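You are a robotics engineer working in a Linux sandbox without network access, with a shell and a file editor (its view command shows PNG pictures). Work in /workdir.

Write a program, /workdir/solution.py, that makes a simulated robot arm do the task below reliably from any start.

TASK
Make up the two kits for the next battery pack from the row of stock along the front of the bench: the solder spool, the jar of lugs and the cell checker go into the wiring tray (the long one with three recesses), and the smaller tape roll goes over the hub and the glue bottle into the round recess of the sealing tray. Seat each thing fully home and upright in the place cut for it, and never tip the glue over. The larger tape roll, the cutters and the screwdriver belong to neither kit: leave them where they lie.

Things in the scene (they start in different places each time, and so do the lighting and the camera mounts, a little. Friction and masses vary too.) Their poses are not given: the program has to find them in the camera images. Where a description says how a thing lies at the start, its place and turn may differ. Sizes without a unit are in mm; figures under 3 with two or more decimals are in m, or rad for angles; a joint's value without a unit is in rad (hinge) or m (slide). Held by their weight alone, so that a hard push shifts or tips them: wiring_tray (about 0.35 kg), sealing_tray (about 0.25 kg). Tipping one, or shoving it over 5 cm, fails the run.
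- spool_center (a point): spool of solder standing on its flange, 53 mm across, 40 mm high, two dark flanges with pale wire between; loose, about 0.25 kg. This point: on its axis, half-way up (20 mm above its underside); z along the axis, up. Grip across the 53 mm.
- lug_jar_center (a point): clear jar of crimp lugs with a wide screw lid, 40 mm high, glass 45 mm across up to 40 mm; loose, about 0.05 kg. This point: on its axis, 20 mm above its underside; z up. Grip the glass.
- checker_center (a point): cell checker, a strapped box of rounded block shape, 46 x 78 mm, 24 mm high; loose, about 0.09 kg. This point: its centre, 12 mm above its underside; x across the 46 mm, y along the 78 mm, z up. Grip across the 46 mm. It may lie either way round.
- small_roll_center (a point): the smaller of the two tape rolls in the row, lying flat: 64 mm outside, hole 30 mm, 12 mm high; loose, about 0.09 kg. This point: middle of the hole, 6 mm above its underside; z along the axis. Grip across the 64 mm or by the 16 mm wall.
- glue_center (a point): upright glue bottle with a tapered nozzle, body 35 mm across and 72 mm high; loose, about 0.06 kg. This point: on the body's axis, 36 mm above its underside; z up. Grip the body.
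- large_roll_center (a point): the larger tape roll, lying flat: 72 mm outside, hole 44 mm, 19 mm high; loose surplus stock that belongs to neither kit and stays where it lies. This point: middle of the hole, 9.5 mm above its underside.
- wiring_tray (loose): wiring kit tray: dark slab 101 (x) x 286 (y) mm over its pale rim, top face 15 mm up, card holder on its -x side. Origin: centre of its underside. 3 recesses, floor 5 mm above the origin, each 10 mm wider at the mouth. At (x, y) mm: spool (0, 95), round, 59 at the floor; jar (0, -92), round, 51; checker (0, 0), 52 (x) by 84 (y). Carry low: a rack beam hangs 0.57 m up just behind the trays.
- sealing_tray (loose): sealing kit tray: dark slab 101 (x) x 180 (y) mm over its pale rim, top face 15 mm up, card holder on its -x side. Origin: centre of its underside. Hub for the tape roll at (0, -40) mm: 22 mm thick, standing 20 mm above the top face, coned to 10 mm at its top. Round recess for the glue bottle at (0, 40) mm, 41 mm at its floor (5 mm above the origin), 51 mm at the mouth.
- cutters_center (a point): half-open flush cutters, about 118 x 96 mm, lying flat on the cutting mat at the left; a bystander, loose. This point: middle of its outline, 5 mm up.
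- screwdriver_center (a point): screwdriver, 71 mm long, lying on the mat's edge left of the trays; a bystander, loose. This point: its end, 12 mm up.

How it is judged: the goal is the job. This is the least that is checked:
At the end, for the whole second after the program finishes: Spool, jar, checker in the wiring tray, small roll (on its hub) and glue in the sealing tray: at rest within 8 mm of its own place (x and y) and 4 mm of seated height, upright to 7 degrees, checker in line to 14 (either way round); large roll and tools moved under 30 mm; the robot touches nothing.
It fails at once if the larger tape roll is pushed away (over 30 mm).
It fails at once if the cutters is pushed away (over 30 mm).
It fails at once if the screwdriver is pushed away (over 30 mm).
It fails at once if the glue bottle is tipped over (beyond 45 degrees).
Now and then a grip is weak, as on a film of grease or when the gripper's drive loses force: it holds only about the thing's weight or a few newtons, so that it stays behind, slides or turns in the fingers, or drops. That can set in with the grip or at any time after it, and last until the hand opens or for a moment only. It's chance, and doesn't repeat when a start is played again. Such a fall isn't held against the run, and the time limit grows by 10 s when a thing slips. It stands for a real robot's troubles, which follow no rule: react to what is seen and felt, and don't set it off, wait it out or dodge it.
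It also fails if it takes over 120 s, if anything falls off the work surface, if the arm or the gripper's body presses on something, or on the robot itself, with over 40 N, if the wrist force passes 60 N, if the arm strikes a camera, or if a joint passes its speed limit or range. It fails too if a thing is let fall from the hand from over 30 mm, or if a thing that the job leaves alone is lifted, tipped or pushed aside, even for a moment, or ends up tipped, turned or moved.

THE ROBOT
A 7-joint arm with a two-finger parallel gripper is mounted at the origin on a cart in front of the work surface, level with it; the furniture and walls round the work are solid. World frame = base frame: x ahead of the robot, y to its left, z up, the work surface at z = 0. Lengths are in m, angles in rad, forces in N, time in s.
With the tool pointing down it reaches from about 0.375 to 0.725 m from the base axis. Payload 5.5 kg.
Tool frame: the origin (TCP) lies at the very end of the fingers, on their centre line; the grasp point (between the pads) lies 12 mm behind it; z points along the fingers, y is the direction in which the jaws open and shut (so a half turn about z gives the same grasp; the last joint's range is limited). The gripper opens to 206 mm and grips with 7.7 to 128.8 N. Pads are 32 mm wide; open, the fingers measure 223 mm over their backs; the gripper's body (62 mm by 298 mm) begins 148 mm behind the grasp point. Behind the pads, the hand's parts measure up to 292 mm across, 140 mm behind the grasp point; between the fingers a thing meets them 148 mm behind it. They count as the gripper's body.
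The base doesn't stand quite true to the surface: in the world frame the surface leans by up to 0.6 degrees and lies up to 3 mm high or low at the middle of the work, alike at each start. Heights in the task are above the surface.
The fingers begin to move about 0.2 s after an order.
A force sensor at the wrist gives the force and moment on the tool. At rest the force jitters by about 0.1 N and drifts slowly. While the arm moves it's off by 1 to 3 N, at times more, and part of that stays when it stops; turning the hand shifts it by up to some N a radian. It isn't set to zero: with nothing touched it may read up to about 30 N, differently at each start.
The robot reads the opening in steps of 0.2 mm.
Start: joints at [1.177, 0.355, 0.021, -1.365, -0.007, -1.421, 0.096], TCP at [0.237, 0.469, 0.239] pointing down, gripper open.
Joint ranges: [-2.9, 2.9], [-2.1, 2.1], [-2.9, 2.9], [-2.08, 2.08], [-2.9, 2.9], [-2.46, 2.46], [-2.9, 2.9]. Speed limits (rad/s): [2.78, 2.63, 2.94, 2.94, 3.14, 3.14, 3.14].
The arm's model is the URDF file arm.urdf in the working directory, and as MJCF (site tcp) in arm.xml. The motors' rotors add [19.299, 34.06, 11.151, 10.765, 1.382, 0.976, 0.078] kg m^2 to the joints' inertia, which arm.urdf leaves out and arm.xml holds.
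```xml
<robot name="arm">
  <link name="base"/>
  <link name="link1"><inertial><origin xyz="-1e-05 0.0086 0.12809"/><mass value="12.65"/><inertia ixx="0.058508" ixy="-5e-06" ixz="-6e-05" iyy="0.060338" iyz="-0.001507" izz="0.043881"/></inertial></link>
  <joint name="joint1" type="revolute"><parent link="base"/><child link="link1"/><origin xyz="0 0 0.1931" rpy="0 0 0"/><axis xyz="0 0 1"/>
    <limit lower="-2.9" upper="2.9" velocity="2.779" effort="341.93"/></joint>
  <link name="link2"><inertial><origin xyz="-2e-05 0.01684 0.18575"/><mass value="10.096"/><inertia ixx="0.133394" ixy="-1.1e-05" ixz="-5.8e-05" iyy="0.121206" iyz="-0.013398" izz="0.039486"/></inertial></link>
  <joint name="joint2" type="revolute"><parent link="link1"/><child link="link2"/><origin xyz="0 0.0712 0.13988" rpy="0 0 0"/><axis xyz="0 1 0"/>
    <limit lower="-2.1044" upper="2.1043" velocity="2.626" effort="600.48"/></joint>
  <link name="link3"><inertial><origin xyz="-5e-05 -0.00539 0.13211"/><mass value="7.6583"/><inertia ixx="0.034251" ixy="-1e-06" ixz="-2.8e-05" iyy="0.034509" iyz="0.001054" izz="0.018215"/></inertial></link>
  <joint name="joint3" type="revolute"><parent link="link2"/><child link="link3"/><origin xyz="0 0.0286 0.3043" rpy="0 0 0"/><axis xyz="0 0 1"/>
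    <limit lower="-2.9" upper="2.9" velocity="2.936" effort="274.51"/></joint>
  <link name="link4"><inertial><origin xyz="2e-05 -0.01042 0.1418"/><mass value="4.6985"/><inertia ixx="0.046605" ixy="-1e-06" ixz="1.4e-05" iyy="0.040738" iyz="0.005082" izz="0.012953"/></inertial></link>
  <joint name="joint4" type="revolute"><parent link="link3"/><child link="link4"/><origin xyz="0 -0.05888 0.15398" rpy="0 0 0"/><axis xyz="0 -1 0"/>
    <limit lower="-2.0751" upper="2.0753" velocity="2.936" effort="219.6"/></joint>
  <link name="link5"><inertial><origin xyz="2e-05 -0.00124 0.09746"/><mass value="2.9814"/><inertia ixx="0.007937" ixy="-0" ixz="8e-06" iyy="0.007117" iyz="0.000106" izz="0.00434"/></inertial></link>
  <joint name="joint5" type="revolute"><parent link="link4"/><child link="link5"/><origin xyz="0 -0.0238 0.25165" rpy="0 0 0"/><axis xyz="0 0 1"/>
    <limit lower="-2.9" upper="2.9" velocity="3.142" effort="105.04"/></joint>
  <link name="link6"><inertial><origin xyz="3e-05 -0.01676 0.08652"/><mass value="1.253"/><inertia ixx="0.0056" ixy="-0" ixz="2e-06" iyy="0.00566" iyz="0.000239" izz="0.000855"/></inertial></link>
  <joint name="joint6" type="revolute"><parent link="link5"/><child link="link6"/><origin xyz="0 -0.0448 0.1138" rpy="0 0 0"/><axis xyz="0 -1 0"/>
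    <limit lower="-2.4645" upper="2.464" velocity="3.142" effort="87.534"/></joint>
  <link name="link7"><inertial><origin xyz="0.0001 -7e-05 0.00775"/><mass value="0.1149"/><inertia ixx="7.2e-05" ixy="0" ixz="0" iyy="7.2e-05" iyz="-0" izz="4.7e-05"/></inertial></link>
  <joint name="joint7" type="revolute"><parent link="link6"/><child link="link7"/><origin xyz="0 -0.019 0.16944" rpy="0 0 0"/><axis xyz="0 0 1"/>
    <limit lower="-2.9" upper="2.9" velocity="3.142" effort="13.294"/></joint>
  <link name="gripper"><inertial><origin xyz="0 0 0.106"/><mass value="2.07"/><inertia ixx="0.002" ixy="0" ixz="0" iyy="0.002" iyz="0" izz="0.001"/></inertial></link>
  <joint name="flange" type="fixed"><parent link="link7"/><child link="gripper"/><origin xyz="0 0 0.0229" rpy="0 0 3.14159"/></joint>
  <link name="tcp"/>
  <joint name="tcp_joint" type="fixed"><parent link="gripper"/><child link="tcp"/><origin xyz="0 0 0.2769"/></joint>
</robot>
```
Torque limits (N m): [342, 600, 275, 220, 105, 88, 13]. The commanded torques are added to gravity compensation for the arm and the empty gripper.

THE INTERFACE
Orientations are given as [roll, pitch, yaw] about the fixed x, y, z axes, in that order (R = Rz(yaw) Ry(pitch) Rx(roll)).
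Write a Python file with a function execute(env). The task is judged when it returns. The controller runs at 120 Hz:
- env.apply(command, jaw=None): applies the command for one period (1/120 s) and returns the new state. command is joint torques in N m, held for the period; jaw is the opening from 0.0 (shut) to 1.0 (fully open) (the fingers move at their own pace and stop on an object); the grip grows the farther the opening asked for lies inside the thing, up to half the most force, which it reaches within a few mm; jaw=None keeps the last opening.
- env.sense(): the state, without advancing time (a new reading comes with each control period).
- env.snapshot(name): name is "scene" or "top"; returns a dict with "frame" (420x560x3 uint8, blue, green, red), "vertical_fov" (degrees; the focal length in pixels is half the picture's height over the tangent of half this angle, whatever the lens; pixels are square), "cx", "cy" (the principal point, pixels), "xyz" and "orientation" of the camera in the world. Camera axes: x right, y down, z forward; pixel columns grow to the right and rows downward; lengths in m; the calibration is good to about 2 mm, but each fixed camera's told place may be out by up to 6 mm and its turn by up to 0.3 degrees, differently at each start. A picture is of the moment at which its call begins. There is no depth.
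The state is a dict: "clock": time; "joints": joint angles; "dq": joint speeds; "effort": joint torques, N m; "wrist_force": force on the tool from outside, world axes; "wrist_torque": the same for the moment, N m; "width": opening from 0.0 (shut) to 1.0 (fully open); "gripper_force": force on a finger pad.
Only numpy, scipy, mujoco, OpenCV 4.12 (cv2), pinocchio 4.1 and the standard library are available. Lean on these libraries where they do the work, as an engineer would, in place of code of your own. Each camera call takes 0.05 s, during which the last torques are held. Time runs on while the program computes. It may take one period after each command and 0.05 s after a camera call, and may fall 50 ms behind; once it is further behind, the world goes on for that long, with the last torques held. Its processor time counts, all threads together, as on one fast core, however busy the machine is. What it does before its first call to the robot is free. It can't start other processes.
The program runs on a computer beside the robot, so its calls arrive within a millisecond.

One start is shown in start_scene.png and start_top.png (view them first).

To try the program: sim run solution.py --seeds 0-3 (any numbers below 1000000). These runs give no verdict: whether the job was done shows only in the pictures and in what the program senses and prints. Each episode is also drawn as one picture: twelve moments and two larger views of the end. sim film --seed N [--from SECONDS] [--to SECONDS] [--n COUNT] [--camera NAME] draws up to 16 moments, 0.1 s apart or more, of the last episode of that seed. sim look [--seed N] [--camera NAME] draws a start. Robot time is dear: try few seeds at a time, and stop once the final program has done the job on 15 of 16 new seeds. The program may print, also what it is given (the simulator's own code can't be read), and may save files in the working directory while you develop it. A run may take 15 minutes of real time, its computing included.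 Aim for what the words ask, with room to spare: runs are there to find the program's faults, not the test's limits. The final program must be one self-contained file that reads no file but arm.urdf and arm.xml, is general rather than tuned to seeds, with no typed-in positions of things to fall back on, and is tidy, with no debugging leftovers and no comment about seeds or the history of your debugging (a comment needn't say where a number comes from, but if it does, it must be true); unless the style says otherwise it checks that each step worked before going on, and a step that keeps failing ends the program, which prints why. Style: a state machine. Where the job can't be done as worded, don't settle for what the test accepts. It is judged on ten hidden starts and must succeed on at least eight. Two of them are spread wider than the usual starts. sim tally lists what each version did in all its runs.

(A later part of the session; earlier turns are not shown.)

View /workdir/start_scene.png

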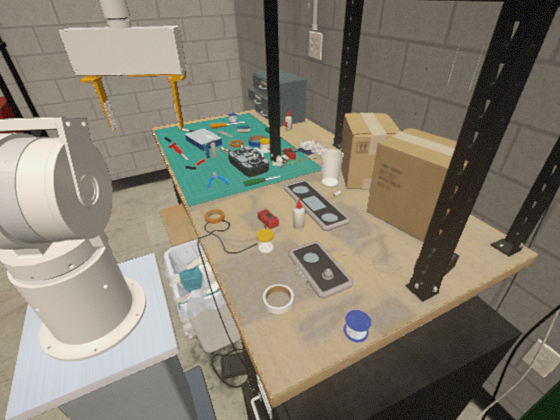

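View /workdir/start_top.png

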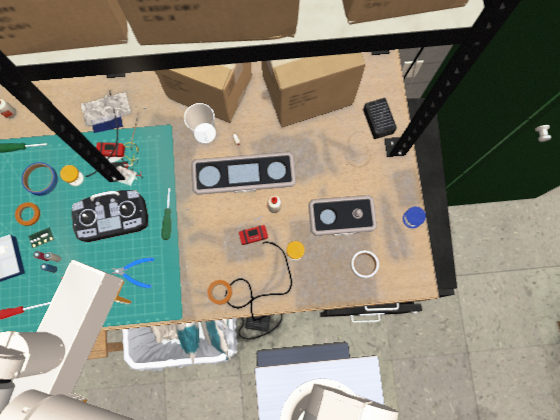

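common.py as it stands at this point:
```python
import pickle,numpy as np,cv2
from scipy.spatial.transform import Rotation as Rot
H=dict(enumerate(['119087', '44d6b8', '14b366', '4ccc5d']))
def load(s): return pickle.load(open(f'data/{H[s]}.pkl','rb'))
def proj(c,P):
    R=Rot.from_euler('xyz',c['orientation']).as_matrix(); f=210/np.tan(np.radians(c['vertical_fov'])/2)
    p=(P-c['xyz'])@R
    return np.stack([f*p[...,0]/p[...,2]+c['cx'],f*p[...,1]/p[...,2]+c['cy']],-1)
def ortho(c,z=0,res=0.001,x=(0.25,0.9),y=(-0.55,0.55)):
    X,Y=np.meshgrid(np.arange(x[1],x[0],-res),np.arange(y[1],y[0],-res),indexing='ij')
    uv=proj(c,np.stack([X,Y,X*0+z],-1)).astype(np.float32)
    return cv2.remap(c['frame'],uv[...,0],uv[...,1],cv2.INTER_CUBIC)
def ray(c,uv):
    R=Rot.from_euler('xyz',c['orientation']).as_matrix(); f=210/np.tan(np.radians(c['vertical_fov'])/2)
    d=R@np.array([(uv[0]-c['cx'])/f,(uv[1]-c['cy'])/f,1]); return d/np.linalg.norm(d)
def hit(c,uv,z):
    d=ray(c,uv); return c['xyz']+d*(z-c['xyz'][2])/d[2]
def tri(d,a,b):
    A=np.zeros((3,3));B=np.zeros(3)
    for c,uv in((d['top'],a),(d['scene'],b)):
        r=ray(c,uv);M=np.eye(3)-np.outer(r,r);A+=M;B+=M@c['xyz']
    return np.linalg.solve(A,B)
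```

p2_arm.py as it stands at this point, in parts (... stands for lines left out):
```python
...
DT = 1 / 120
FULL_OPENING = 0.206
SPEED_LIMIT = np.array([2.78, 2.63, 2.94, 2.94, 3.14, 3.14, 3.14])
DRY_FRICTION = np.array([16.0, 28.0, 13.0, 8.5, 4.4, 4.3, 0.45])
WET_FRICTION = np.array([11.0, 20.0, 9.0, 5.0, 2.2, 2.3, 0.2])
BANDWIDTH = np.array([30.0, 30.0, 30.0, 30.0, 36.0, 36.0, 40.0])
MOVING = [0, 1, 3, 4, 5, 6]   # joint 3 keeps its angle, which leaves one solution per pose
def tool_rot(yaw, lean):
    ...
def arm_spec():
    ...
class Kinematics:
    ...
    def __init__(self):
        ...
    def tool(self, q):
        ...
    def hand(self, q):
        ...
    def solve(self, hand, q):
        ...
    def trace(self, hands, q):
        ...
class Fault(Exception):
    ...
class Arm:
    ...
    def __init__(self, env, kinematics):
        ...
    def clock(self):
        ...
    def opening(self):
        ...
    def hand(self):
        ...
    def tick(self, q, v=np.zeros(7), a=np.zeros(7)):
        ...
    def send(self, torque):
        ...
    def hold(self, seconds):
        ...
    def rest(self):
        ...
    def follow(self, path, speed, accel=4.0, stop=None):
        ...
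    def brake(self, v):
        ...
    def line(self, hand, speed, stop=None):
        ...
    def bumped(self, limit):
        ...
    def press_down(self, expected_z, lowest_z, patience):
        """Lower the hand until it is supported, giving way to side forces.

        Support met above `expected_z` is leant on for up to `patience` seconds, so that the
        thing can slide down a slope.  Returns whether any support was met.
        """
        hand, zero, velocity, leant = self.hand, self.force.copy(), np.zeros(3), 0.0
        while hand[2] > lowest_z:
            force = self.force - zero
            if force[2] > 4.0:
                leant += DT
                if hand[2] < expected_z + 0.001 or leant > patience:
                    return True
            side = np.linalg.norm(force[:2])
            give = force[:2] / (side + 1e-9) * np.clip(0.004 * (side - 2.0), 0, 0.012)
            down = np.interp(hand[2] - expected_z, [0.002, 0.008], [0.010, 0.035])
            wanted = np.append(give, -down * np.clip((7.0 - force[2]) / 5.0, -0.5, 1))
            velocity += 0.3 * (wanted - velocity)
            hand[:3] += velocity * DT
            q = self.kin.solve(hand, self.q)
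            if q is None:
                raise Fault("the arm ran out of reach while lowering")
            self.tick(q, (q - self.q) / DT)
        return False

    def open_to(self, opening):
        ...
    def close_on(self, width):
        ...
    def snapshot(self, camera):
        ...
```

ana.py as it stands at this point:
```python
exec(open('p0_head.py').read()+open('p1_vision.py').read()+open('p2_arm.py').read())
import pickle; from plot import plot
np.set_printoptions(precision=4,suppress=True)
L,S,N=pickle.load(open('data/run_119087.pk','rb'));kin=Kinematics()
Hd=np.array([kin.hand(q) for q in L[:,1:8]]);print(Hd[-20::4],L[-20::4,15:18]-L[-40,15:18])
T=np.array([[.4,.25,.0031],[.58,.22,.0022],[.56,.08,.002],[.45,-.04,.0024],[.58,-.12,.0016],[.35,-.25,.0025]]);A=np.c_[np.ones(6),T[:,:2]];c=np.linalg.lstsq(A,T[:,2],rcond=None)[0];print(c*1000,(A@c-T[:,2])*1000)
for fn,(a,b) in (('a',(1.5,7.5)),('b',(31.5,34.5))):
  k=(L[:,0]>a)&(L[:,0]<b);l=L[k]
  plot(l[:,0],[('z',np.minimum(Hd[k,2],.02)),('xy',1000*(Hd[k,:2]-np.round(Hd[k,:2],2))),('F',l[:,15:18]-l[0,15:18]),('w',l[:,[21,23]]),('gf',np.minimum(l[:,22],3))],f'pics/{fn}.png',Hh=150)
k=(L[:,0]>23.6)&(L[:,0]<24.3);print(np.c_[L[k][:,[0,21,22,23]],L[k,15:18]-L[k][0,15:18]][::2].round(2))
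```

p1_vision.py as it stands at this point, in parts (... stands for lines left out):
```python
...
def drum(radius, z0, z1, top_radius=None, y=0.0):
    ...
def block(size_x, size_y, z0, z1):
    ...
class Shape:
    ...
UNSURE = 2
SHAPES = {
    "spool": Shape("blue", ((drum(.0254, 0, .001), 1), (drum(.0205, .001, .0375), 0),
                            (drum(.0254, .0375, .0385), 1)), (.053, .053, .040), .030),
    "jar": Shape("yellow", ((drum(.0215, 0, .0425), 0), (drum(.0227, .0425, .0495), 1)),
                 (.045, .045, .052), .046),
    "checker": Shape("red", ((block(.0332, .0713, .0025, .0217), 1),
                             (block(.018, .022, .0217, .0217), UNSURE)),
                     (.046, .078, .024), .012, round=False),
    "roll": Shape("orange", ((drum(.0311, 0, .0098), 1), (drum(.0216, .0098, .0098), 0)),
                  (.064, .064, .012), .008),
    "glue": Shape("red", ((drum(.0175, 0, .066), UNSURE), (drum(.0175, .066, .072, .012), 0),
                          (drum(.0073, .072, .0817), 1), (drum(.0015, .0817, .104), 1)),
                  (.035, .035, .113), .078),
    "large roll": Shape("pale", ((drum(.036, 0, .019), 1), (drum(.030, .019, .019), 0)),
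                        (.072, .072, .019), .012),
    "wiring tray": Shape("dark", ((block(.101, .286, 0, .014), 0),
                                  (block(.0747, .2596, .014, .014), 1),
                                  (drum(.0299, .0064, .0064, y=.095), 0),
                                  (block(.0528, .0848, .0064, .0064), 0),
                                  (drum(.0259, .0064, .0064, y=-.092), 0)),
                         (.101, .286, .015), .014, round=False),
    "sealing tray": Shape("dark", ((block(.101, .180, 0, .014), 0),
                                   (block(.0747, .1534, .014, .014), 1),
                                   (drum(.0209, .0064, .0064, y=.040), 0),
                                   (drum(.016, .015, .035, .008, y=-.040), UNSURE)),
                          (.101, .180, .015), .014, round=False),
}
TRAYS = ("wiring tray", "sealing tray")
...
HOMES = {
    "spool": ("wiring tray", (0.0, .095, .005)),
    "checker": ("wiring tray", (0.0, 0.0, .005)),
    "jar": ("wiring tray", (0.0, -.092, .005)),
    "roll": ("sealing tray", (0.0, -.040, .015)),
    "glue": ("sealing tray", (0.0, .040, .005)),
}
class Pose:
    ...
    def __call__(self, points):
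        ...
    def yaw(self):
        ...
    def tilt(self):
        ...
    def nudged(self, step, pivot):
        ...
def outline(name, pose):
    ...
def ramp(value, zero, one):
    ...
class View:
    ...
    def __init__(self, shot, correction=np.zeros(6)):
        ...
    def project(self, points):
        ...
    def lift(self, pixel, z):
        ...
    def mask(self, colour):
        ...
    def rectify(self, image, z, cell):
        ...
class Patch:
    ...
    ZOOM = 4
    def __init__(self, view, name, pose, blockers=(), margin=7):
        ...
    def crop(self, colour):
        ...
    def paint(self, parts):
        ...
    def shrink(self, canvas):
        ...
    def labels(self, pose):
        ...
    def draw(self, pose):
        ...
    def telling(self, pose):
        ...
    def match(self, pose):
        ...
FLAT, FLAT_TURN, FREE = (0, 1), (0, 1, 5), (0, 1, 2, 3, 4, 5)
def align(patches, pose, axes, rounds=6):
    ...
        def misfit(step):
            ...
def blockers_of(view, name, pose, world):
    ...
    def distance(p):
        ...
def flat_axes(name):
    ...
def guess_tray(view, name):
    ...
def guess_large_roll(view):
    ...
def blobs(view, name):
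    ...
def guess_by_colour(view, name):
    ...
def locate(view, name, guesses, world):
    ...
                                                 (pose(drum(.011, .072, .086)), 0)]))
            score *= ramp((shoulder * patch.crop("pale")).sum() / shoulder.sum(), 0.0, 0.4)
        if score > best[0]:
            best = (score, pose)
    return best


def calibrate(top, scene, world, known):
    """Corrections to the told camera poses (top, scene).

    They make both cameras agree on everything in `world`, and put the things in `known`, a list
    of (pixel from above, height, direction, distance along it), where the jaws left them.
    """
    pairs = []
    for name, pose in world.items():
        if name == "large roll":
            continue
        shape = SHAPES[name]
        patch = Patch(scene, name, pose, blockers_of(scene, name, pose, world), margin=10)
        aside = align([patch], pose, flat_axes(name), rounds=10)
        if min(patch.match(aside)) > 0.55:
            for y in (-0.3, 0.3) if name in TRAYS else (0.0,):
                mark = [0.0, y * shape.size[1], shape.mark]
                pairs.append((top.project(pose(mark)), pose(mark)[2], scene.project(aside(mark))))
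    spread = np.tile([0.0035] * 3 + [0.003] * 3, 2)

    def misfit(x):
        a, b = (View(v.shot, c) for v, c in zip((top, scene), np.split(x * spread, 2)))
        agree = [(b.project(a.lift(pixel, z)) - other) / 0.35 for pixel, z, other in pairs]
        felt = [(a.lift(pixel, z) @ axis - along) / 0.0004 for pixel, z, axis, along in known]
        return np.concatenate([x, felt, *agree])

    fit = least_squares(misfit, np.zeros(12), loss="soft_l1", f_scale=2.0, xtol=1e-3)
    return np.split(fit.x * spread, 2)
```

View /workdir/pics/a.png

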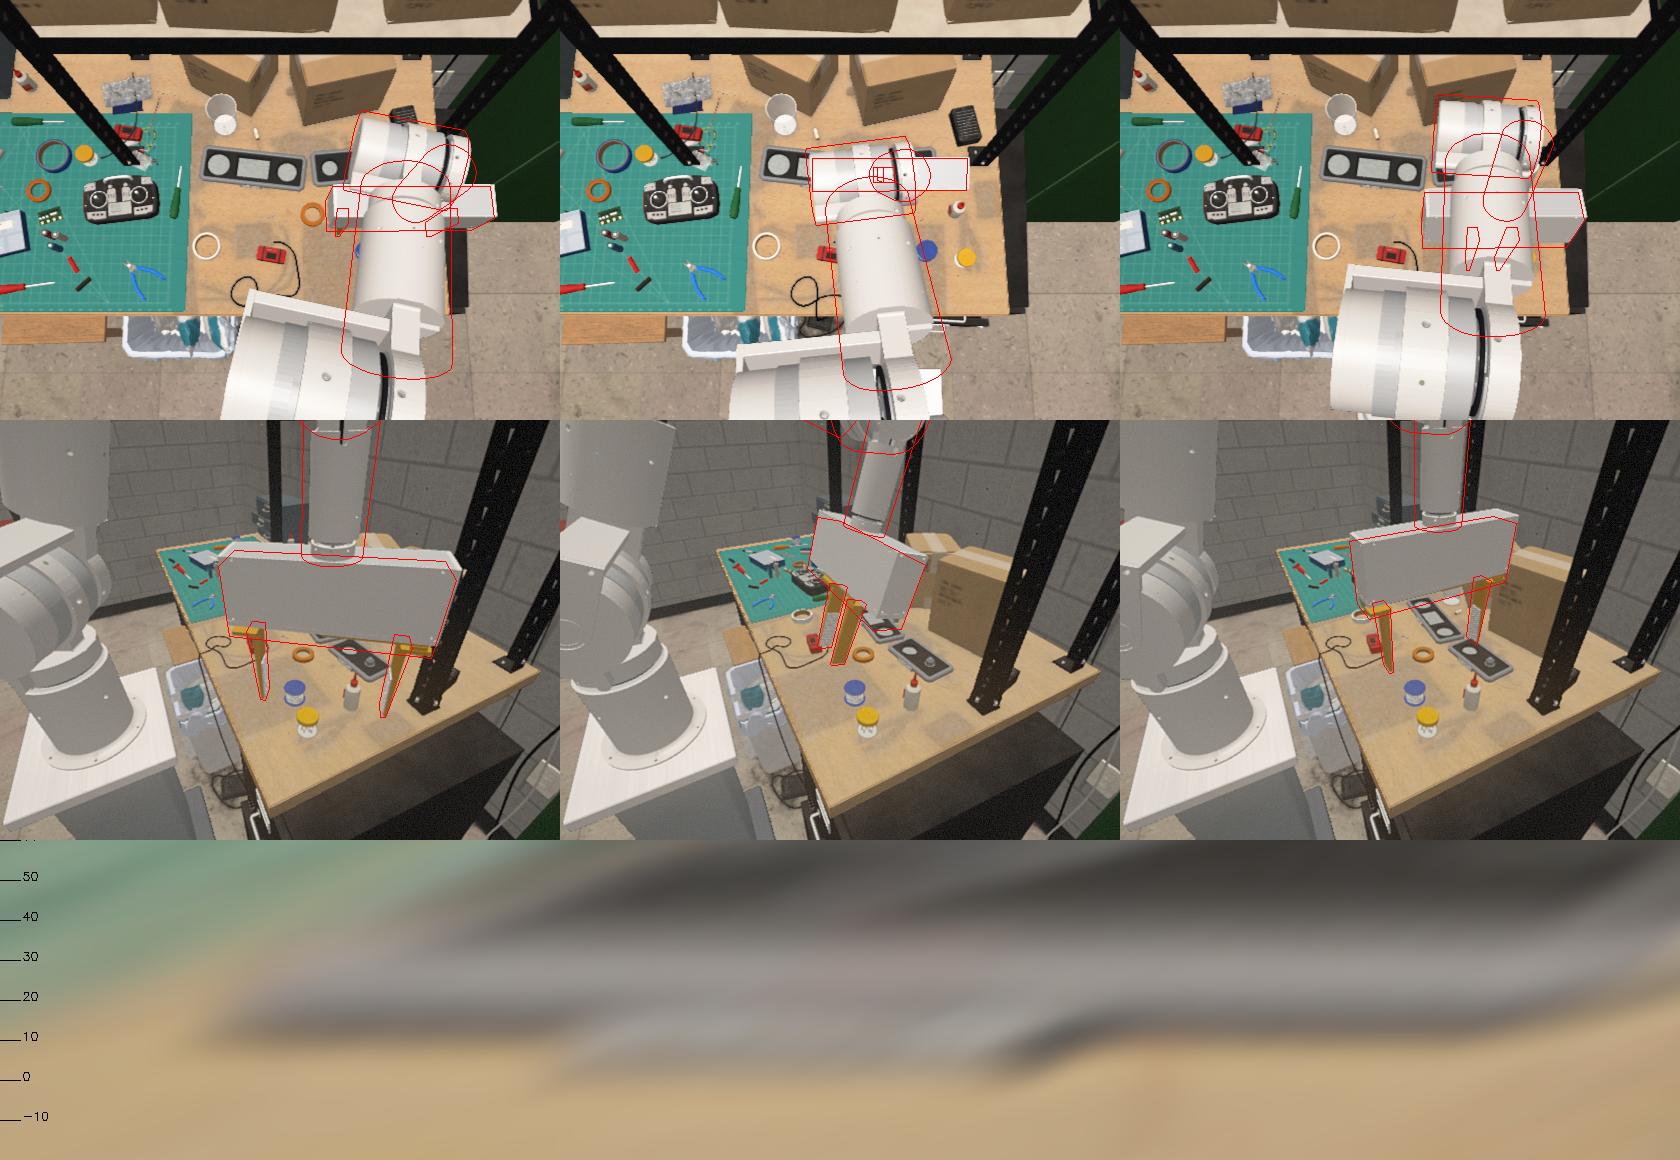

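```bash
cd /workdir; python3 - <<'E'
s=open('p2_arm.py').read()
s=s.replace("[0.002, 0.008], [0.010, 0.035])","[0.0008, 0.007], [0.004, 0.040])")
open('p2_arm.py','w').write(s)
E
cat > p3_plan.py <<'E'
# ---------------------------------------------------------------------------- planning

HOVER = 0.14          # height at which the empty hand travels: above the glue's nozzle
TRAY_TOP, HUB_TOP = 0.015, 0.035
FINGER_GAP = 0.009    # between each pad and the thing when the jaws are open round it
# Fixed furniture, measured in the camera pictures: x, y and z ranges, and the room to leave.
FURNITURE = (
    ((0.692, 1.10), (-0.33, 0.52), (0.567, 0.66), 0.030),    # rack beam and shelf
    ((0.682, 0.74), (-0.325, -0.265), (0.0, 1.2), 0.030),    # rack posts
    ((0.682, 0.74), (0.465, 0.525), (0.0, 1.2), 0.030),
    ((0.795, 1.10), (-0.20, 0.35), (0.0, 0.25), 0.025),      # cartons
    ((0.755, 0.85), (0.195, 0.285), (0.0, 0.12), 0.020),     # beaker
    ((0.280, 0.85), (0.350, 1.00), (0.0, 0.03), 0.015),      # the mat, with the tools on it
    ((0.500, 0.85), (0.385, 1.00), (0.0, 0.09), 0.020),      # taller clutter on the mat
    ((-0.13, 0.13), (-0.13, 0.13), (0.0, 0.45), 0.020),      # the robot's own column
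)
TOO_CLOSE = 0.7       # share of the wanted room that a move may use up


def finger(side):
    """Corner points of a finger about its pad's face, in the tool frame."""
    return np.array([[x, side * y, z] for x in (-.016, .016)
                     for y, z in ((0, 0), (.0085, 0), (0, -.15), (.022, -.15))])


HAND_BODY = block(.062, .298, -.275, -.150)


def hand_outlines(tool, opening):
    return [tool(HAND_BODY)] + [tool(finger(s) + [0, s * opening / 2, 0]) for s in (1, -1)]


class Room:
    """A MuJoCo model of the arm among the furniture and the things, to measure clearance."""

    def __init__(self):
        spec = arm_spec()
        kind = mujoco.mjtGeom
        robot = dict(contype=1, conaffinity=0, density=1)

        def hull(body, points, **options):
            name = f"hull{len(spec.meshes)}"
            spec.add_mesh(name=name, uservert=points.ravel())
            body.add_geom(type=kind.mjGEOM_MESH, meshname=name, **options)

        for link, ends, radius in (("link6", [0, -.035, 0, 0, .125, 0], .058),
                                   ("link6", [0, -.019, 0, 0, -.019, .19], .040),
                                   ("link4", [0, -.024, 0, 0, -.024, .31], .060)):
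            spec.body(link).add_geom(type=kind.mjGEOM_CYLINDER, fromto=ends,
                                     size=[radius, 0, 0], **robot)
        tip = spec.body("gripper").add_body(pos=spec.site("tcp").pos)
        hull(tip, HAND_BODY, **robot)
        for side in (1, -1):
            slide = tip.add_body(mass=0.1, inertia=[1e-4] * 3, explicitinertial=True)
            slide.add_joint(type=mujoco.mjtJoint.mjJNT_SLIDE, axis=[0, side, 0])
            hull(slide, finger(side), **robot)
        for *ranges, room in FURNITURE:
            spec.worldbody.add_geom(type=kind.mjGEOM_BOX, pos=np.mean(ranges, axis=1),
                                    size=np.ptp(ranges, axis=1) / 2, margin=room, contype=0)
        for name, shape in SHAPES.items():
            x, y, z = shape.size
            solids = [drum(x / 2, 0, z) if shape.round else block(x, y, 0, z)]
            if name == "glue":
                solids = [drum(x / 2, 0, .074), drum(.009, .074, z, .003)]
            elif name == "sealing tray":
                solids.append(drum(.011, z, HUB_TOP, y=-.040))
            body = spec.worldbody.add_body(name=name, mocap=True)
            for points in solids:
                hull(body, points, contype=0, margin=0.010 if name in TRAYS else 0.016)
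        self.model = spec.compile()
        self.data = mujoco.MjData(self.model)

    def arrange(self, world, without=()):
        for name, pose in world.items():
            k = self.model.body(name).mocapid[0]
            self.data.mocap_pos[k] = pose.pos - UP * (name in without)
            mujoco.mju_mat2Quat(self.data.mocap_quat[k], pose.rot.ravel())

    def crowding(self, path, opening):
        """0 if the joint path leaves all the wanted room, rising to 1 where it touches."""
        worst = 0.0
        for q in path:
            self.data.qpos[:7], self.data.qpos[7:] = q, opening / 2
            mujoco.mj_kinematics(self.model, self.data)
            mujoco.mj_collision(self.model, self.data)
            if self.data.ncon:
                wanted = self.model.geom_margin[self.data.contact.geom].sum(1)
                worst = max(worst, (1 - self.data.contact.dist / wanted).max())
        return worst


def raised(hand, z=HOVER):
    """The hand drawn back along its fingers to height z."""
    back = (z - hand[2]) * (UP - np.tan(hand[4]) * heading(hand[3]))
    return hand + np.append(back, [0, 0])


def home_of(name, world):
    tray, spot = HOMES[name]
    return Pose(world[tray](spot), world[tray].rot)


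def distance_to(name, pose, points):
    """Distance on the bench from each (x, y) to the thing's footprint."""
    shape = SHAPES[name]
    if pose.tilt > 0.5:
        ends = pose([[0, 0, 0], [0, 0, shape.size[2]]])[:, :2]
        spine = np.linspace(*ends, 6)
        return (np.linalg.norm(points[..., None, :] - spine, axis=-1).min(-1)
                - max(shape.size[:2]) / 2)
    local = (points - pose.pos[:2]) @ turn_z(pose.yaw)[:2, :2]
    if shape.round:
        return np.linalg.norm(local, axis=-1) - shape.size[0] / 2
    return np.linalg.norm(np.maximum(np.abs(local) - np.array(shape.size[:2]) / 2, 0), axis=-1)


@dataclass(frozen=True)
class Stance:
    """The hand round a thing."""
    hand: np.ndarray
    q: np.ndarray
    cost: float


@dataclass(frozen=True)
class Transfer:
    """How one thing is taken from where it is to where it belongs."""
    name: str
    width: float
    pick: Stance
    carry: np.ndarray     # joint path from above the thing to above its place
    place: Stance
    cost: float


class Planner:
    def __init__(self, kinematics):
        self.kin, self.room = kinematics, Room()

    def stance(self, hand, opening, q_now):
        """The hand pose with its cost, if the hand can get there from above."""
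        bearing = np.arctan2(hand[1], hand[0])
        seed = np.array([bearing, 0.6, q_now[2], -1.4, 0.0, -1.1, bearing - hand[3]])
        if abs(seed[6]) > 2.8:
            return None
        path = self.kin.trace([raised(hand), raised(hand, (hand[2] + HOVER) / 2), hand], seed)
        if path is None:
            return None
        crowding = self.room.crowding(path, opening)
        return Stance(hand, path[-1], 6 * crowding ** 2) if crowding < TOO_CLOSE else None

    def travel(self, q, goal, opening, world):
        """A joint path at travelling height, swinging round the base, to the hand pose `goal`."""
        def polar(hand):
            return np.array([np.hypot(*hand[:2]), np.arctan2(hand[1], hand[0]), *hand[2:]])

        self.room.arrange(world)
        start, end = polar(self.kin.hand(q)), polar(goal)
        u = np.linspace(0, 1, 25)[:, None]
        best = (np.inf, None)
        for tuck in (0.0, 0.05, 0.10, 0.15):
            for turning in (u, u ** 2 * (3 - 2 * u)):
                way = start + u * (end - start)
                way[:, 3:] = start[3:] + turning * (end - start)[3:]
                way[:, :1] -= tuck * 4 * u * (1 - u)
                hands = np.c_[way[:, :1] * np.c_[np.cos(way[:, 1]), np.sin(way[:, 1])], way[:, 2:]]
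                path = self.kin.trace(hands, q)
                if path is not None:
                    crowding = self.room.crowding(path, opening)
                    if crowding <= max(0.3, self.room.crowding(path[[0, -1]], opening) + 0.05):
                        return path
                    best = min(best, (crowding, path), key=lambda option: option[0])
        if best[0] > 0.85:
            raise Fault(f"there is no clear way to {np.round(goal[:3], 3)}")
        return best[1]

    def centring(self, world, q_now, gap):
        """A round thing with room all about it, and two stances at right angles round it."""
        middle = np.mean([world[tray].pos for tray in TRAYS], axis=0)
        options = []
        for name, z in (("spool", 0.020), ("jar", 0.020), ("roll", 0.003)):
            self.room.arrange(world, without=[name])
            pos, opening = world[name].pos, SHAPES[name].size[0] + 2 * gap
            stances = [self.stance(np.array([*pos[:2], z, yaw, 0.0]), opening, q_now)
                       for yaw in np.radians(np.arange(-135, 136, 15))]
            for first, second in zip(stances, stances[6:]):
                if first and second:
                    swing = np.linspace(raised(first.hand, 0.06), raised(second.hand, 0.06), 7)
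                    path = self.kin.trace(swing, first.q)
                    if path is not None and (crowding := self.room.crowding(path, opening)) < .5:
                        cost = (first.cost + second.cost + 6 * crowding ** 2 + (name == "roll")
                                + 3 * np.linalg.norm(pos - middle) + 0.05 * abs(first.q[6]))
                        options.append((cost, name, first, second))
        if not options:
            raise Fault("no thing stands free enough to check the cameras on")
        return min(options, key=lambda option: option[0])[1:]

    def route(self, name, world, goal):
        """Points for the thing's underside: round the other things, and as low as may be."""
        x, y, _ = SHAPES[name].size
        reach = np.hypot(max(x, y) / 2 + 0.009, 0.016) + 0.005
        hub = home_of("roll", world).pos[:2]

        def floor(points, reach):
            height = HUB_TOP * (np.linalg.norm(points - hub, axis=-1) < reach + 0.011)
            for other, pose in world.items():
                if other != name:
                    top = (pose.pos[2] + SHAPES[other].size[2] if pose.tilt < 0.1
                           else outline(other, pose)[:, 2].max() + 0.01)
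                    height = np.maximum(height, top * (distance_to(other, pose, points) < reach))
            return height

        cell = 0.01
        grid = np.stack(np.meshgrid(np.arange(*WORK_X, cell), np.arange(*WORK_Y, cell),
                                    indexing="ij"), -1)
        radius = np.linalg.norm(grid, axis=-1)
        post = np.linalg.norm(grid - [FURNITURE[1][0][0], FURNITURE[1][1][1]], axis=-1)
        toll = (1 + 150 * floor(grid, reach + 0.004) + 40 * floor(grid, reach + 0.02)
                + 20 * (ramp(radius, .44, .40) + ramp(radius, .72, .75) + ramp(post, .19, .14)
                        + ramp(np.abs(grid[..., 1]), .28, .32) + ramp(grid[..., 0], .36, .32)))
        index = np.arange(toll.size).reshape(toll.shape)
        a, b = (np.concatenate([part.ravel() for part in parts]) for parts in (
            (index[:-1], index[:, :-1], index[:-1, :-1], index[:-1, 1:]),
            (index[1:], index[:, 1:], index[1:, 1:], index[1:, :-1])))
        grid, toll = grid.reshape(-1, 2), toll.ravel()
        graph = sparse.csr_matrix((np.linalg.norm(grid[a] - grid[b], axis=1)
                                   * (toll[a] + toll[b]), (a, b)), shape=(toll.size,) * 2)
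        ends = np.array([world[name].pos, goal])
        first, last = (np.linalg.norm(grid - end[:2], axis=1).argmin() for end in ends)
        towards = dijkstra(graph, directed=False, indices=last, return_predecessors=True)[1]
        nodes = [first]
        while nodes[-1] != last:
            nodes.append(towards[nodes[-1]])
        way = np.vstack([ends[0, :2], grid[nodes[1:-1]], ends[1, :2]])
        padded = np.pad(way, ((8, 8), (0, 0)), mode="reflect", reflect_type="odd")
        way = ndimage.gaussian_filter1d(padded, 2.0, axis=0)[8:-8]
        if len(way) < 12:
            way = np.linspace(way[0], way[-1], 12)
        z = ndimage.maximum_filter1d(np.maximum(floor(way, reach), ends[:, 2].min() * 0), 7)
        return np.c_[way, ndimage.gaussian_filter1d(z, 1.5, mode="nearest") + 0.010]

    def transfer(self, name, world, q_now, camera_pos):
        """The cheapest way to bring the thing home, or None if there is none at present."""
        shape, start, goal = SHAPES[name], world[name], home_of(name, world)
        under = [t for t in TRAYS if distance_to(t, world[t], start.pos[:2]) < 0.01
                 and start.pos[2] > 0.002]
        # The fingertips stay above the tray's top face, where the thing is and where it goes.
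        depth = max(TRAY_TOP - goal.pos[2], TRAY_TOP - start.pos[2] if under else 0.0, 0.0)
        depth += 0.002 if shape.size[2] < 0.03 else 0.004
        way = self.route(name, world, goal.pos)
        grips = [(shape.size[0], np.pi / 2, 0.0)]
        if not shape.round:
            grips.append((shape.size[1], 0.0, 0.7))

        def offset(yaw, lean):
            height = depth + 0.016 * abs(np.sin(lean))
            overlap = min(shape.size[2], 0.07) - height
            return height * UP + np.tan(lean) * overlap / 2 * heading(yaw)

        def stances(pose, width, turn, lean, without):
            self.room.arrange(world, without)
            yaws = (np.radians(np.arange(-200, 201, 20)) if shape.round
                    else wrap(pose.yaw + turn, np.pi) + np.pi * np.arange(-1, 2))
            sight = np.arctan2(*(pose.pos - camera_pos)[1::-1])
            found = (self.stance(np.append(pose.pos + offset(yaw, lean), [yaw, lean]),
                                 width + 2 * FINGER_GAP, q_now) for yaw in yaws)
            # A finger between the thing and the side camera would hide a slip.
            return [replace(s, cost=s.cost + 0.6 * np.sin(s.hand[3] - sight) ** 2)
                    for s in found if s]

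        best = None
        for lean in np.radians([0, 7, -7, 12, -12, 17, -17]):
            for width, turn, extra in grips:
                extra += 3 * abs(lean)
                if best and best.cost < extra + 0.5:
                    continue
                places = stances(goal, width, turn, lean, [name, HOMES[name][0]])
                picks = stances(start, width, turn, lean, [name, *under]) if places else []
                pairs = [(extra + a.cost + b.cost + 0.2 * abs(a.hand[3] - b.hand[3])
                          + 0.05 * (abs(a.q[6]) + abs(b.q[6])), a, b)
                         for a in picks for b in places]
                self.room.arrange(world, without=[name])
                for cost, pick, place in sorted(pairs, key=lambda pair: pair[0])[:6]:
                    if best and cost >= best.cost:
                        break
                    u = np.linspace(0, 1, len(way))
                    yaws = pick.hand[3] + (place.hand[3] - pick.hand[3]) * u ** 2 * (3 - 2 * u)
                    carry = self.kin.trace([np.append(point + offset(yaw, lean), [yaw, lean])
                                            for point, yaw in zip(way, yaws)], pick.q)
                    if carry is None:
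                        continue
                    crowding = self.room.crowding(carry, width)
                    cost += 3 * crowding ** 2
                    if crowding < TOO_CLOSE and (not best or cost < best.cost):
                        best = Transfer(name, width, pick, carry, place, cost)
                    if crowding < 0.2:
                        break
        return best


E
cat > p4_job.py <<'E'
# ----------------------------------------------------------------------------- the job

TRAVEL_SPEED, REACH_SPEED, CARRY_SPEED = 0.6, 0.22, 0.14
MAX_TRIES = 4


class State(Enum):
    SURVEY = auto()      # from the parking pose, find everything and see what is left to do
    CENTRE = auto()      # squeeze one thing from two sides, to give the cameras a known point
    CHOOSE = auto()      # plan the next transfer
    GRIP = auto()
    CARRY = auto()
    SEAT = auto()
    SET_DOWN = auto()    # the grip has failed: put the thing down where it is
    WITHDRAW = auto()    # let go and return to the parking pose
    DONE = auto()


class Job:
    def __init__(self, env):
        self.kin = Kinematics()
        self.planner = Planner(self.kin)
        self.arm = Arm(env, self.kin)
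        self.parking = self.arm.hand
        self.corrections = None      # to the told poses of the top and scene cameras
        self.centred = None          # (name, position) of the thing squeezed for calibration
        self.calibrated = False
        self.world = {}              # the pose of each thing and tray
        self.pending = []
        self.plan = None
        self.held = None             # the carried thing's pose in the tool frame
        self.tries = {}

    def run(self):
        steps = {State.SURVEY: self.survey, State.CENTRE: self.centre,
                 State.CHOOSE: self.choose, State.GRIP: self.grip, State.CARRY: self.carry,
                 State.SEAT: self.seat, State.SET_DOWN: self.set_down,
                 State.WITHDRAW: self.withdraw}
        state = State.SURVEY
        while state is not State.DONE:
            state = steps[state]()
        self.say("both kits are complete")

    def say(self, text):
        print(f"{self.arm.clock:6.1f} s  {text}")

    def attempt(self, what):
        self.tries[what] = self.tries.get(what, 0) + 1
        if self.tries[what] > MAX_TRIES:
            raise Fault(f"{what} failed {MAX_TRIES} times")

    # Looking

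    def views(self, shots):
        return [View(shot, c) for shot, c in zip(shots, self.corrections or np.zeros((2, 6)))]

    def find_all(self, top):
        """Everything in the picture from above, taken to stand upright; the names not found."""
        missing = []
        for name in SHAPES:
            if name in HOMES:
                guesses = guess_by_colour(top, name)
            elif name in self.world:
                guesses = [self.world[name]]
            else:
                guesses = guess_tray(top, name) if name in TRAYS else guess_large_roll(top)
            score, pose = locate(top, name, guesses, self.world)
            if score > 0.5:
                self.world[name] = pose
            else:
                missing.append(name)
        return missing

    def is_home(self, name):
        shape, pose, home = SHAPES[name], self.world[name], home_of(name, self.world)
        off = pose(shape.mark * UP) - home(shape.mark * UP)
        twist = 0.0 if shape.round else abs(wrap(pose.yaw - home.yaw, np.pi))
        print("    ", name, np.round(1000 * off, 1), np.degrees([twist, pose.tilt]).round(1)) if np.linalg.norm(off) < .03 else 0 #DBG
        return (np.linalg.norm(off[:2]) < 0.0055 and abs(off[2]) < 0.003
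                and twist < np.radians(9) and pose.tilt < np.radians(5))

    def survey(self):
        self.arm.rest()
        shots = [self.arm.snapshot(camera) for camera in ("top", "scene")]
        top, scene = self.views(shots)
        if missing := self.find_all(top):
            self.say(f"cannot see the {missing[0]}")
            self.attempt(f"finding the {missing[0]}")
            return State.SURVEY
        if not self.calibrated:
            known = []
            if self.centred:
                name, pos = self.centred
                mark = self.world[name](SHAPES[name].mark * UP)
                known = [(top.project(mark), mark[2], axis, axis @ pos) for axis in np.eye(3)[:2]]
            self.corrections = calibrate(top, scene, self.world, known)
            print("     corr", np.round(1000 * np.array(self.corrections), 1).tolist()) #DBG
            top, scene = self.views(shots)
            self.find_all(top)
            if not known:
                return State.CENTRE
            self.calibrated = True
        for name in HOMES:
            self.world[name] = settle(top, scene, name, self.world)
        print("     trays", [(np.round(1000 * self.world[t].pos[:2], 1).tolist(), round(np.degrees(self.world[t].yaw), 1)) for t in TRAYS]) #DBG
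        self.pending = [name for name in HOMES if not self.is_home(name)]
        return State.CHOOSE if self.pending else State.DONE

    def slipped(self):
        """Whether the side camera sees the carried thing out of its place in the hand."""
        name, tool = self.plan.name, self.kin.tool(self.arm.state["joints"])
        opening = self.arm.opening
        scene = View(self.arm.snapshot("scene"), self.corrections[1])
        pose = Pose(tool(self.held.pos), tool.rot @ self.held.rot)
        hiding = [points for points in hand_outlines(tool, opening)
                  if (points.mean(0) - tool.pos)[:2] @ (pose.pos - scene.pos)[:2] < 0.004]
        patch = Patch(scene, name, pose, hiding + blockers_of(scene, name, pose, self.world))
        if patch.match(pose)[1] < 0.35:
            _E.notes.append((self.arm.clock, name, -1, -1, patch.match(pose)[1], -1, -1)) #DBG
            return False
        fitted = align([patch], pose, (0, 1, 2), rounds=3)
        shift = np.linalg.norm(fitted.pos - pose.pos)
        _E.notes.append((self.arm.clock, name, shift * 1000, *patch.match(pose), patch.match(fitted)[0], 1000 * (fitted.pos - pose.pos)[2])) #DBG
        return shift > 0.004 or patch.match(fitted)[0] < 0.4

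    def grip_is_firm(self):
        return (self.arm.state["gripper_force"] > 25
                and abs(self.arm.opening - self.gripped_width) < 0.0015)

    # Moving

    def travel(self, goal):
        path = self.planner.travel(self.arm.q, goal, self.arm.jaw, self.world)
        if not self.arm.follow(path, TRAVEL_SPEED, stop=self.arm.bumped(25)):
            raise Fault("the arm bumped into something")

    def reach_down(self, hand):
        """Bring the open fingers down round a thing; False if they touch anything."""
        bumped = self.arm.bumped(12)
        return self.arm.line(hand, REACH_SPEED,
                             stop=lambda: bumped() or self.arm.state["gripper_force"] > 1)

    def centre(self):
        self.attempt("centring a thing for the cameras")
        gap = 0.016
        name, first, second = self.planner.centring(self.world, self.arm.q, gap)
        width = SHAPES[name].size[0]
        self.say(f"centring the {name} to check the cameras")
        self.arm.jaw = width + 2 * gap
        self.travel(raised(first.hand))
        for stance in (first, second):
            if stance is second:
                self.arm.open_to(width + 2 * gap)
                self.arm.line(raised(first.hand, 0.06), REACH_SPEED)
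                self.arm.line(raised(second.hand, 0.06), REACH_SPEED)
            if not self.reach_down(stance.hand) or abs(self.arm.close_on(width) - width) > 0.003:
                self.say(f"the jaws did not close cleanly on the {name}")
                return State.WITHDRAW
        self.centred = (name, self.kin.tool(self.arm.state["joints"]).pos)
        return State.WITHDRAW

    def choose(self):
        scene_pos = self.scene_pos
        plans = []
        for name in self.pending:
            if plan := self.planner.transfer(name, self.world, self.arm.q, scene_pos):
                plans.append(plan)
                if plan.cost < 3.0:
                    break
        if not plans:
            raise Fault(f"there is no safe way to move the {' or the '.join(self.pending)}")
        self.plan = min(plans, key=lambda plan: plan.cost)
        self.attempt(f"seating the {self.plan.name}")
        self.say(f"fetching the {self.plan.name}")
        print("     plan", self.plan.pick.hand.round(3), self.plan.place.hand.round(3), round(self.plan.cost, 2), self.plan.width) #DBG
        return State.GRIP

    def grip(self):
        plan = self.plan
        self.arm.jaw = plan.width + 2 * FINGER_GAP
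        self.travel(raised(plan.pick.hand))
        if not self.reach_down(plan.pick.hand):
            self.say("the fingers met something on the way down")
            return State.WITHDRAW
        self.gripped_width = self.arm.close_on(plan.width)
        print("     grip", round(self.gripped_width * 1000, 1), round(self.arm.state["gripper_force"], 1)) #DBG
        if abs(self.gripped_width - plan.width) > 0.004 or not self.grip_is_firm():
            self.say(f"no firm grip on the {plan.name}")
            return State.WITHDRAW
        tool, pose = self.kin.tool(self.arm.q), self.world[plan.name]
        self.held = Pose((pose.pos - tool.pos) @ tool.rot, tool.rot.T @ pose.rot)
        return State.CARRY

    def carry(self):
        arm, path = self.arm, self.plan.carry
        bumped, next_look = arm.bumped(14), arm.clock

        def trouble():
            nonlocal next_look
            if bumped() or not self.grip_is_firm():
                return True
            if arm.clock < next_look:
                return False
            next_look = arm.clock + 0.2
            return self.slipped()

        arm.line(self.kin.hand(path[0]), 0.05, stop=lambda: not self.grip_is_firm())
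        arm.hold(0.05)
        while self.grip_is_firm() and not bumped() and not self.slipped():
            nearest = np.linalg.norm(path - arm.q, axis=1).argmin()
            if np.abs(path[-1] - arm.q).max() < 1e-6:
                return State.SEAT
            next_look = arm.clock + 0.2
            arm.follow(np.vstack([arm.q, path[min(nearest + 2, len(path) - 1):]]), CARRY_SPEED,
                       accel=2.5, stop=trouble)
            arm.hold(0.08)
        self.say(f"the {self.plan.name} has slipped")
        print("     ", self.arm.opening, self.arm.state["gripper_force"], bumped(), _E.notes[-3:], arm.hand) #DBG
        return State.SET_DOWN

    def seat(self):
        z = self.plan.place.hand[2]
        landed = self.arm.press_down(z, z - 0.0015, patience=1.0)
        high = self.arm.hand[2] - z
        print("     seat", landed, (1000 * (self.kin.hand(self.arm.state["joints"]) - self.plan.place.hand)[:3]).round(2)) #DBG
        if not landed or high > 0.002:
            self.say(f"the {self.plan.name} did not feel fully home")
        return State.WITHDRAW

    def set_down(self):
        if self.arm.state["gripper_force"] > 0.05:
            hand = self.arm.hand
            over_tray = any(distance_to(t, self.world[t], hand[:2]) < 0.05 for t in TRAYS)
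            z = self.plan.pick.hand[2] - self.world[self.plan.name].pos[2]
            self.arm.press_down(z + TRAY_TOP * over_tray, z + TRAY_TOP * over_tray - 0.001, 0)
        return State.WITHDRAW

    def withdraw(self):
        arm = self.arm
        if arm.opening > arm.jaw + 0.002:
            arm.open_to(arm.opening + 2 * FINGER_GAP - 0.004)
        arm.line(raised(arm.hand), REACH_SPEED, stop=arm.bumped(25))
        self.travel(self.parking)
        arm.hold(0.05)
        return State.SURVEY


def execute(env):
    job = Job(env)
    try:
        job.run()
    except Fault as fault:
        job.say(f"stopped: {fault}")
    job.arm.rest()
E
python3 - <<'E'
s=open('p4_job.py').read()
s=s.replace("""        top, scene = self.views(shots)
        if missing""","""        top, scene = self.views(shots)
        self.scene_pos = scene.pos
        if missing""")
open('p4_job.py','w').write(s)
s=open('p1_vision.py').read()
s=s.replace("def calibrate(",'''def settle(top, scene, name, world):
    """Refine a thing's pose with both cameras, which also tell its height and tilt."""
    pose, shape = world[name], SHAPES[name]
    mark = top.project(pose(shape.mark * UP))

    def at_height(z):
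        return Pose(top.lift(mark, z + shape.mark) - shape.mark * UP, pose.rot)

    on_tray = any(distance_to(t, world[t], pose.pos[:2]) < max(shape.size[:2]) / 2 for t in TRAYS)
    patches = [Patch(top, name, pose),
               Patch(scene, name, pose, blockers_of(scene, name, pose, world), margin=14)]
    if patches[1].match(pose)[1] < 0.4:
        home = home_of(name, world).pos
        near_home = np.linalg.norm(at_height(home[2]).pos - home) < 0.006
        return at_height(home[2] if near_home else TRAY_TOP * on_tray)
    pose = max(map(at_height, np.arange(0, 0.036, 0.005) if on_tray else [0.0]),
               key=lambda guess: patches[1].match(guess)[0])
    upright = align(patches, pose, sorted(flat_axes(name) + (2,)))
    free = align(patches, upright, FREE)
    gain = sum(patch.match(free)[0] - patch.match(upright)[0] for patch in patches)
    print("     settle", name, np.round(1000 * upright.pos, 1), np.degrees(free.tilt).round(1), round(gain, 3), [round(p.match(upright)[0], 2) for p in patches]) if on_tray or gain > .03 else 0 #DBG
    if free.tilt > np.radians(7) and gain > 0.06:
        return free
    return upright if on_tray else at_height(0.0)


def calibrate(''')
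open('p1_vision.py','w').write(s)
E
cat > build.sh <<'E'
cat p0_head.py p1_vision.py p2_arm.py p3_plan.py p4_job.py > lib.py
cat lib.py logwrap.py > dev.py
grep -v '#DBG' lib.py > solution.py
E
sh build.sh
cat > ptest.py <<'E'
from lib import *
import time,pickle,sys
from common import load
np.set_printoptions(precision=3,suppress=True,linewidth=200)
W=pickle.load(open('data/W.pk','rb'));kin=Kinematics();pl=Planner(kin)
q0=np.array([1.177, 0.355, 0.021, -1.365, -0.007, -1.421, 0.096]);park=kin.hand(q0)
for s in W:
    w={n:Pose(p,turn_z(y)) for n,(p,y) in W[s].items()}
    t=time.process_time();c=pl.centring(w,q0,.016);print(s,c[0],round(c[1].cost+c[2].cost,2),'%.2f'%(time.process_time()-t),end=' | ')
    for n in HOMES:
        t=time.process_time();p=pl.transfer(n,w,q0,np.array([.19,-.6,.58]));t=time.process_time()-t
        if p is None: print(n,'NONE',end=' | ')
        else:
            a=pl.travel(q0,raised(p.pick.hand),p.width+.018,w);ca=pl.room.crowding(a,p.width+.018)
            z=max(kin.tool(q).pos[2] for q in p.carry)
            w[n]=home_of(n,w);b=pl.travel(kin.solve(raised(p.place.hand),p.place.q),park,p.width+.014,w)
            print(n[:2],'c%.1f l%d w%d z%d n%d t%.2f %.1f %.1f'%(p.cost,np.degrees(p.pick.hand[4]).round(),p.width*1000,z*1000,len(p.carry),t,ca,pl.room.crowding(b,p.width+.014)),end=' | ')
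        w[n]=home_of(n,w)
    print()
E
python3 ptest.py
```

```text
0 spool 0.0 0.04 | sp c1.1 l12 w53 z42 n51 t0.07 0.0 0.0 | ch c3.9 l7 w78 z38 n25 t0.03 0.0 0.2 | ja c1.5 l12 w45 z42 n50 t0.12 0.0 0.0 | ro c1.4 l12 w64 z50 n22 t0.09 0.0 0.0 | gl c1.3 l17 w35 z43 n23 t0.09 0.0 0.2 | 
1 spool 0.3 0.03 | sp c1.0 l-7 w53 z40 n47 t0.05 0.0 0.0 | ch c3.1 l7 w78 z42 n29 t0.02 0.0 0.0 | ja c1.7 l12 w45 z56 n38 t0.10 0.0 0.0 | ro c0.8 l7 w64 z48 n35 t0.03 0.0 0.0 | gl c1.1 l7 w35 z40 n53 t0.05 0.0 0.2 | 
2 jar 0.0 0.04 | sp c0.2 l0 w53 z39 n22 t0.02 0.0 0.1 | ch c0.5 l0 w46 z37 n15 t0.01 0.0 0.0 | ja c0.1 l0 w45 z39 n19 t0.02 0.0 0.0 | ro c0.3 l0 w64 z47 n14 t0.02 0.0 0.0 | gl c0.4 l0 w35 z39 n21 t0.02 0.0 0.0 | 
3 jar 0.0 0.04 | sp c0.6 l7 w53 z40 n15 t0.03 0.0 0.0 | ch c2.8 l7 w78 z38 n20 t0.02 0.0 0.0 | ja c1.7 l7 w45 z54 n35 t0.10 0.0 0.3 | ro c0.8 l12 w64 z50 n18 t0.06 0.0 0.0 | gl c1.6 l12 w35 z42 n61 t0.16 0.0 0.0 | 
4 spool 0.0 0.04 | sp c0.9 l12 w53 z42 n17 t0.06 0.0 0.0 | ch c3.1 l7 w78 z42 n29 t0.02 0.0 0.0 | ja c0.9 l7 w45 z40 n44 t0.05 0.0 0.0 | ro c0.7 l7 w64 z48 n20 t0.04 0.0 0.0 | gl c0.1 l0 w35 z38 n14 t0.02 0.0 0.0 | 
5 spool 0.0 0.03 | sp c0.1 l0 w53 z38 n15 t0.02 0.0 0.0 | ch c0.9 l-7 w46 z38 n13 t0.02 0.0 0.0 | ja c0.7 l7 w45 z40 n15 t0.04 0.2 0.0 | ro c1.1 l7 w64 z48 n41 t0.17 0.0 0.0 | gl c0.8 l7 w35 z40 n18 t0.03 0.0 0.1 | 
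6 jar 0.0 0.04 | sp c0.9 l12 w53 z42 n28 t0.07 0.0 0.0 | ch c2.9 l7 w78 z38 n36 t0.02 0.0 0.0 | ja c1.4 l7 w45 z40 n32 t0.10 0.0 0.0 | ro c0.7 l7 w64 z48 n43 t0.06 0.0 0.1 | gl c0.4 l0 w35 z38 n18 t0.02 0.0 0.2 | 
7 spool 0.0 0.04 | sp c1.1 l12 w53 z42 n28 t0.06 0.0 0.0 | ch c3.8 l12 w78 z40 n23 t0.02 0.0 0.0 | ja c2.4 l-17 w45 z57 n55 t0.15 0.0 0.0 | ro c0.5 l7 w64 z48 n49 t0.03 0.0 0.0 | gl c0.5 l7 w35 z40 n21 t0.03 0.0 0.0 | 
8 jar 0.0 0.05 | sp c0.1 l0 w53 z39 n17 t0.02 0.0 0.0 | ch c0.8 l0 w46 z40 n44 t0.01 0.0 0.1 | ja c0.8 l0 w45 z52 n27 t0.02 0.0 0.3 | ro c0.9 l7 w64 z48 n18 t0.05 0.0 0.0 | gl c1.2 l-7 w35 z40 n25 t0.08 0.0 0.0 | 
9 jar 0.0 0.04 | sp c0.7 l7 w53 z40 n27 t0.03 0.0 0.0 | ch c2.8 l7 w78 z42 n30 t0.02 0.0 0.0 | ja c1.8 l12 w45 z56 n14 t0.10 0.0 0.0 | ro c1.2 l12 w64 z50 n23 t0.08 0.0 0.0 | gl c1.2 l12 w35 z42 n22 t0.08 0.0 0.0 | 
10 jar 0.39 0.04 | sp c0.6 l7 w53 z40 n52 t0.03 0.0 0.0 | ch c3.5 l7 w78 z42 n28 t0.03 0.0 0.0 | ja c0.5 l7 w45 z40 n20 t0.03 0.0 0.0 | ro c0.3 l0 w64 z47 n22 t0.02 0.0 0.1 | gl c0.7 l7 w35 z40 n36 t0.04 0.2 0.0 | 
11 jar 0.0 0.04 | sp c0.1 l0 w53 z38 n55 t0.02 0.0 0.0 | ch c1.1 l0 w46 z37 n16 t0.01 0.0 0.0 | ja c0.1 l0 w45 z42 n31 t0.02 0.0 0.0 | ro c0.6 l7 w64 z48 n16 t0.03 0.0 0.0 | gl c0.3 l0 w35 z39 n38 t0.02 0.2 0.0 | 
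12 jar 0.0 0.04 | sp c1.0 l12 w53 z42 n25 t0.05 0.0 0.0 | ch c3.3 l12 w78 z40 n19 t0.02 0.0 0.0 | ja c2.4 l12 w45 z56 n45 t0.09 0.0 0.0 | ro c0.9 l7 w64 z48 n45 t0.05 0.0 0.0 | gl c1.4 l17 w35 z43 n32 t0.11 0.0 0.0 | 
13 jar 0.0 0.04 | sp c0.5 l7 w53 z40 n24 t0.03 0.0 0.0 | ch c2.9 l7 w78 z38 n27 t0.02 0.0 0.0 | ja c1.1 l-7 w45 z54 n28 t0.05 0.0 0.2 | ro c1.1 l12 w64 z50 n27 t0.08 0.0 0.0 | gl c1.5 l12 w35 z42 n22 t0.10 0.0 0.0 | 
14 jar 0.0 0.04 | sp c1.0 l12 w53 z42 n34 t0.05 0.0 0.0 | ch c4.0 l12 w78 z40 n26 t0.02 0.0 0.0 | ja c3.5 l17 w45 z57 n38 t0.11 0.0 0.0 | ro c0.5 l7 w64 z48 n25 t0.03 0.0 0.0 | gl c1.0 l7 w35 z40 n28 t0.05 0.0 0.0 | 
15 spool 0.0 0.04 | sp c0.9 l7 w53 z40 n49 t0.04 0.0 0.0 | ch c2.9 l7 w78 z38 n20 t0.03 0.0 0.0 | ja c0.8 l7 w45 z40 n42 t0.03 0.1 0.0 | ro c0.3 l0 w64 z46 n42 t0.02 0.0 0.0 | gl c0.1 l0 w35 z38 n20 t0.02 0.0 0.0 | 
16 spool 0.0 0.04 | sp c0.6 l7 w53 z40 n14 t0.03 0.0 0.0 | ch c2.7 l7 w78 z38 n36 t0.02 0.0 0.0 | ja c1.3 l7 w45 z54 n36 t0.08 0.0 0.1 | ro c0.6 l7 w64 z48 n49 t0.03 0.0 0.0 | gl c1.1 l7 w35 z40 n30 t0.05 0.0 0.0 | 
17 spool 0.0 0.04 | sp c0.8 l7 w53 z40 n25 t0.03 0.0 0.0 | ch c3.0 l7 w78 z38 n23 t0.02 0.0 0.0 | ja c1.2 l7 w45 z40 n28 t0.07 0.0 0.0 | ro c0.7 l7 w64 z48 n18 t0.05 0.0 0.1 | gl c0.1 l0 w35 z38 n18 t0.02 0.0 0.0 | 
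18 spool 0.0 0.04 | sp c0.1 l0 w53 z38 n12 t0.02 0.0 0.0 | ch c1.2 l0 w46 z66 n32 t0.02 0.0 0.0 | ja c0.5 l0 w45 z68 n60 t0.02 0.0 0.3 | ro c1.0 l7 w64 z58 n47 t0.07 0.0 0.0 | gl c1.0 l7 w35 z40 n42 t0.05 0.0 0.1 | 
19 jar 0.01 0.04 | sp c1.1 l12 w53 z42 n25 t0.06 0.0 0.0 | ch c2.7 l7 w78 z38 n35 t0.02 0.0 0.0 | ja c1.6 l-12 w45 z56 n21 t0.12 0.0 0.0 | ro c0.1 l0 w64 z47 n12 t0.02 0.0 0.0 | gl c0.1 l0 w35 z39 n53 t0.03 0.0 0.0 | 
20 spool 0.0 0.04 | sp c0.1 l0 w53 z38 n24 t0.02 0.0 0.0 | ch c0.7 l0 w46 z37 n24 t0.01 0.0 0.0 | ja c0.8 l7 w45 z44 n48 t0.05 0.0 0.0 | ro c0.7 l7 w64 z48 n47 t0.04 0.0 0.0 | gl c0.5 l7 w35 z40 n23 t0.04 0.0 0.0 | 
21 spool 0.0 0.04 | sp c1.1 l12 w53 z42 n31 t0.06 0.0 0.0 | ch c3.1 l7 w78 z38 n16 t0.02 0.0 0.1 | ja c1.4 l12 w45 z42 n25 t0.07 0.0 0.0 | ro c1.0 l7 w64 z48 n12 t0.04 0.0 0.0 | gl c0.7 l7 w35 z40 n22 t0.03 0.0 0.1 | 
22 spool 0.0 0.04 | sp c0.5 l7 w53 z40 n34 t0.03 0.0 0.0 | ch c3.8 l7 w78 z135 n29 t0.02 0.0 0.0 | ja c1.6 l7 w45 z54 n41 t0.12 0.0 0.1 | ro c0.6 l7 w64 z48 n35 t0.04 0.0 0.0 | gl c1.3 l7 w35 z40 n21 t0.09 0.0 0.0 | 
23 jar 0.0 0.05 | sp c0.6 l7 w53 z40 n28 t0.03 0.0 0.0 | ch c2.8 l7 w78 z38 n39 t0.02 0.0 0.0 | ja c0.6 l7 w45 z40 n17 t0.03 0.0 0.0 | ro c1.5 l12 w64 z50 n24 t0.12 0.0 0.0 | gl c1.6 l12 w35 z42 n36 t0.13 0.0 0.0 |
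```

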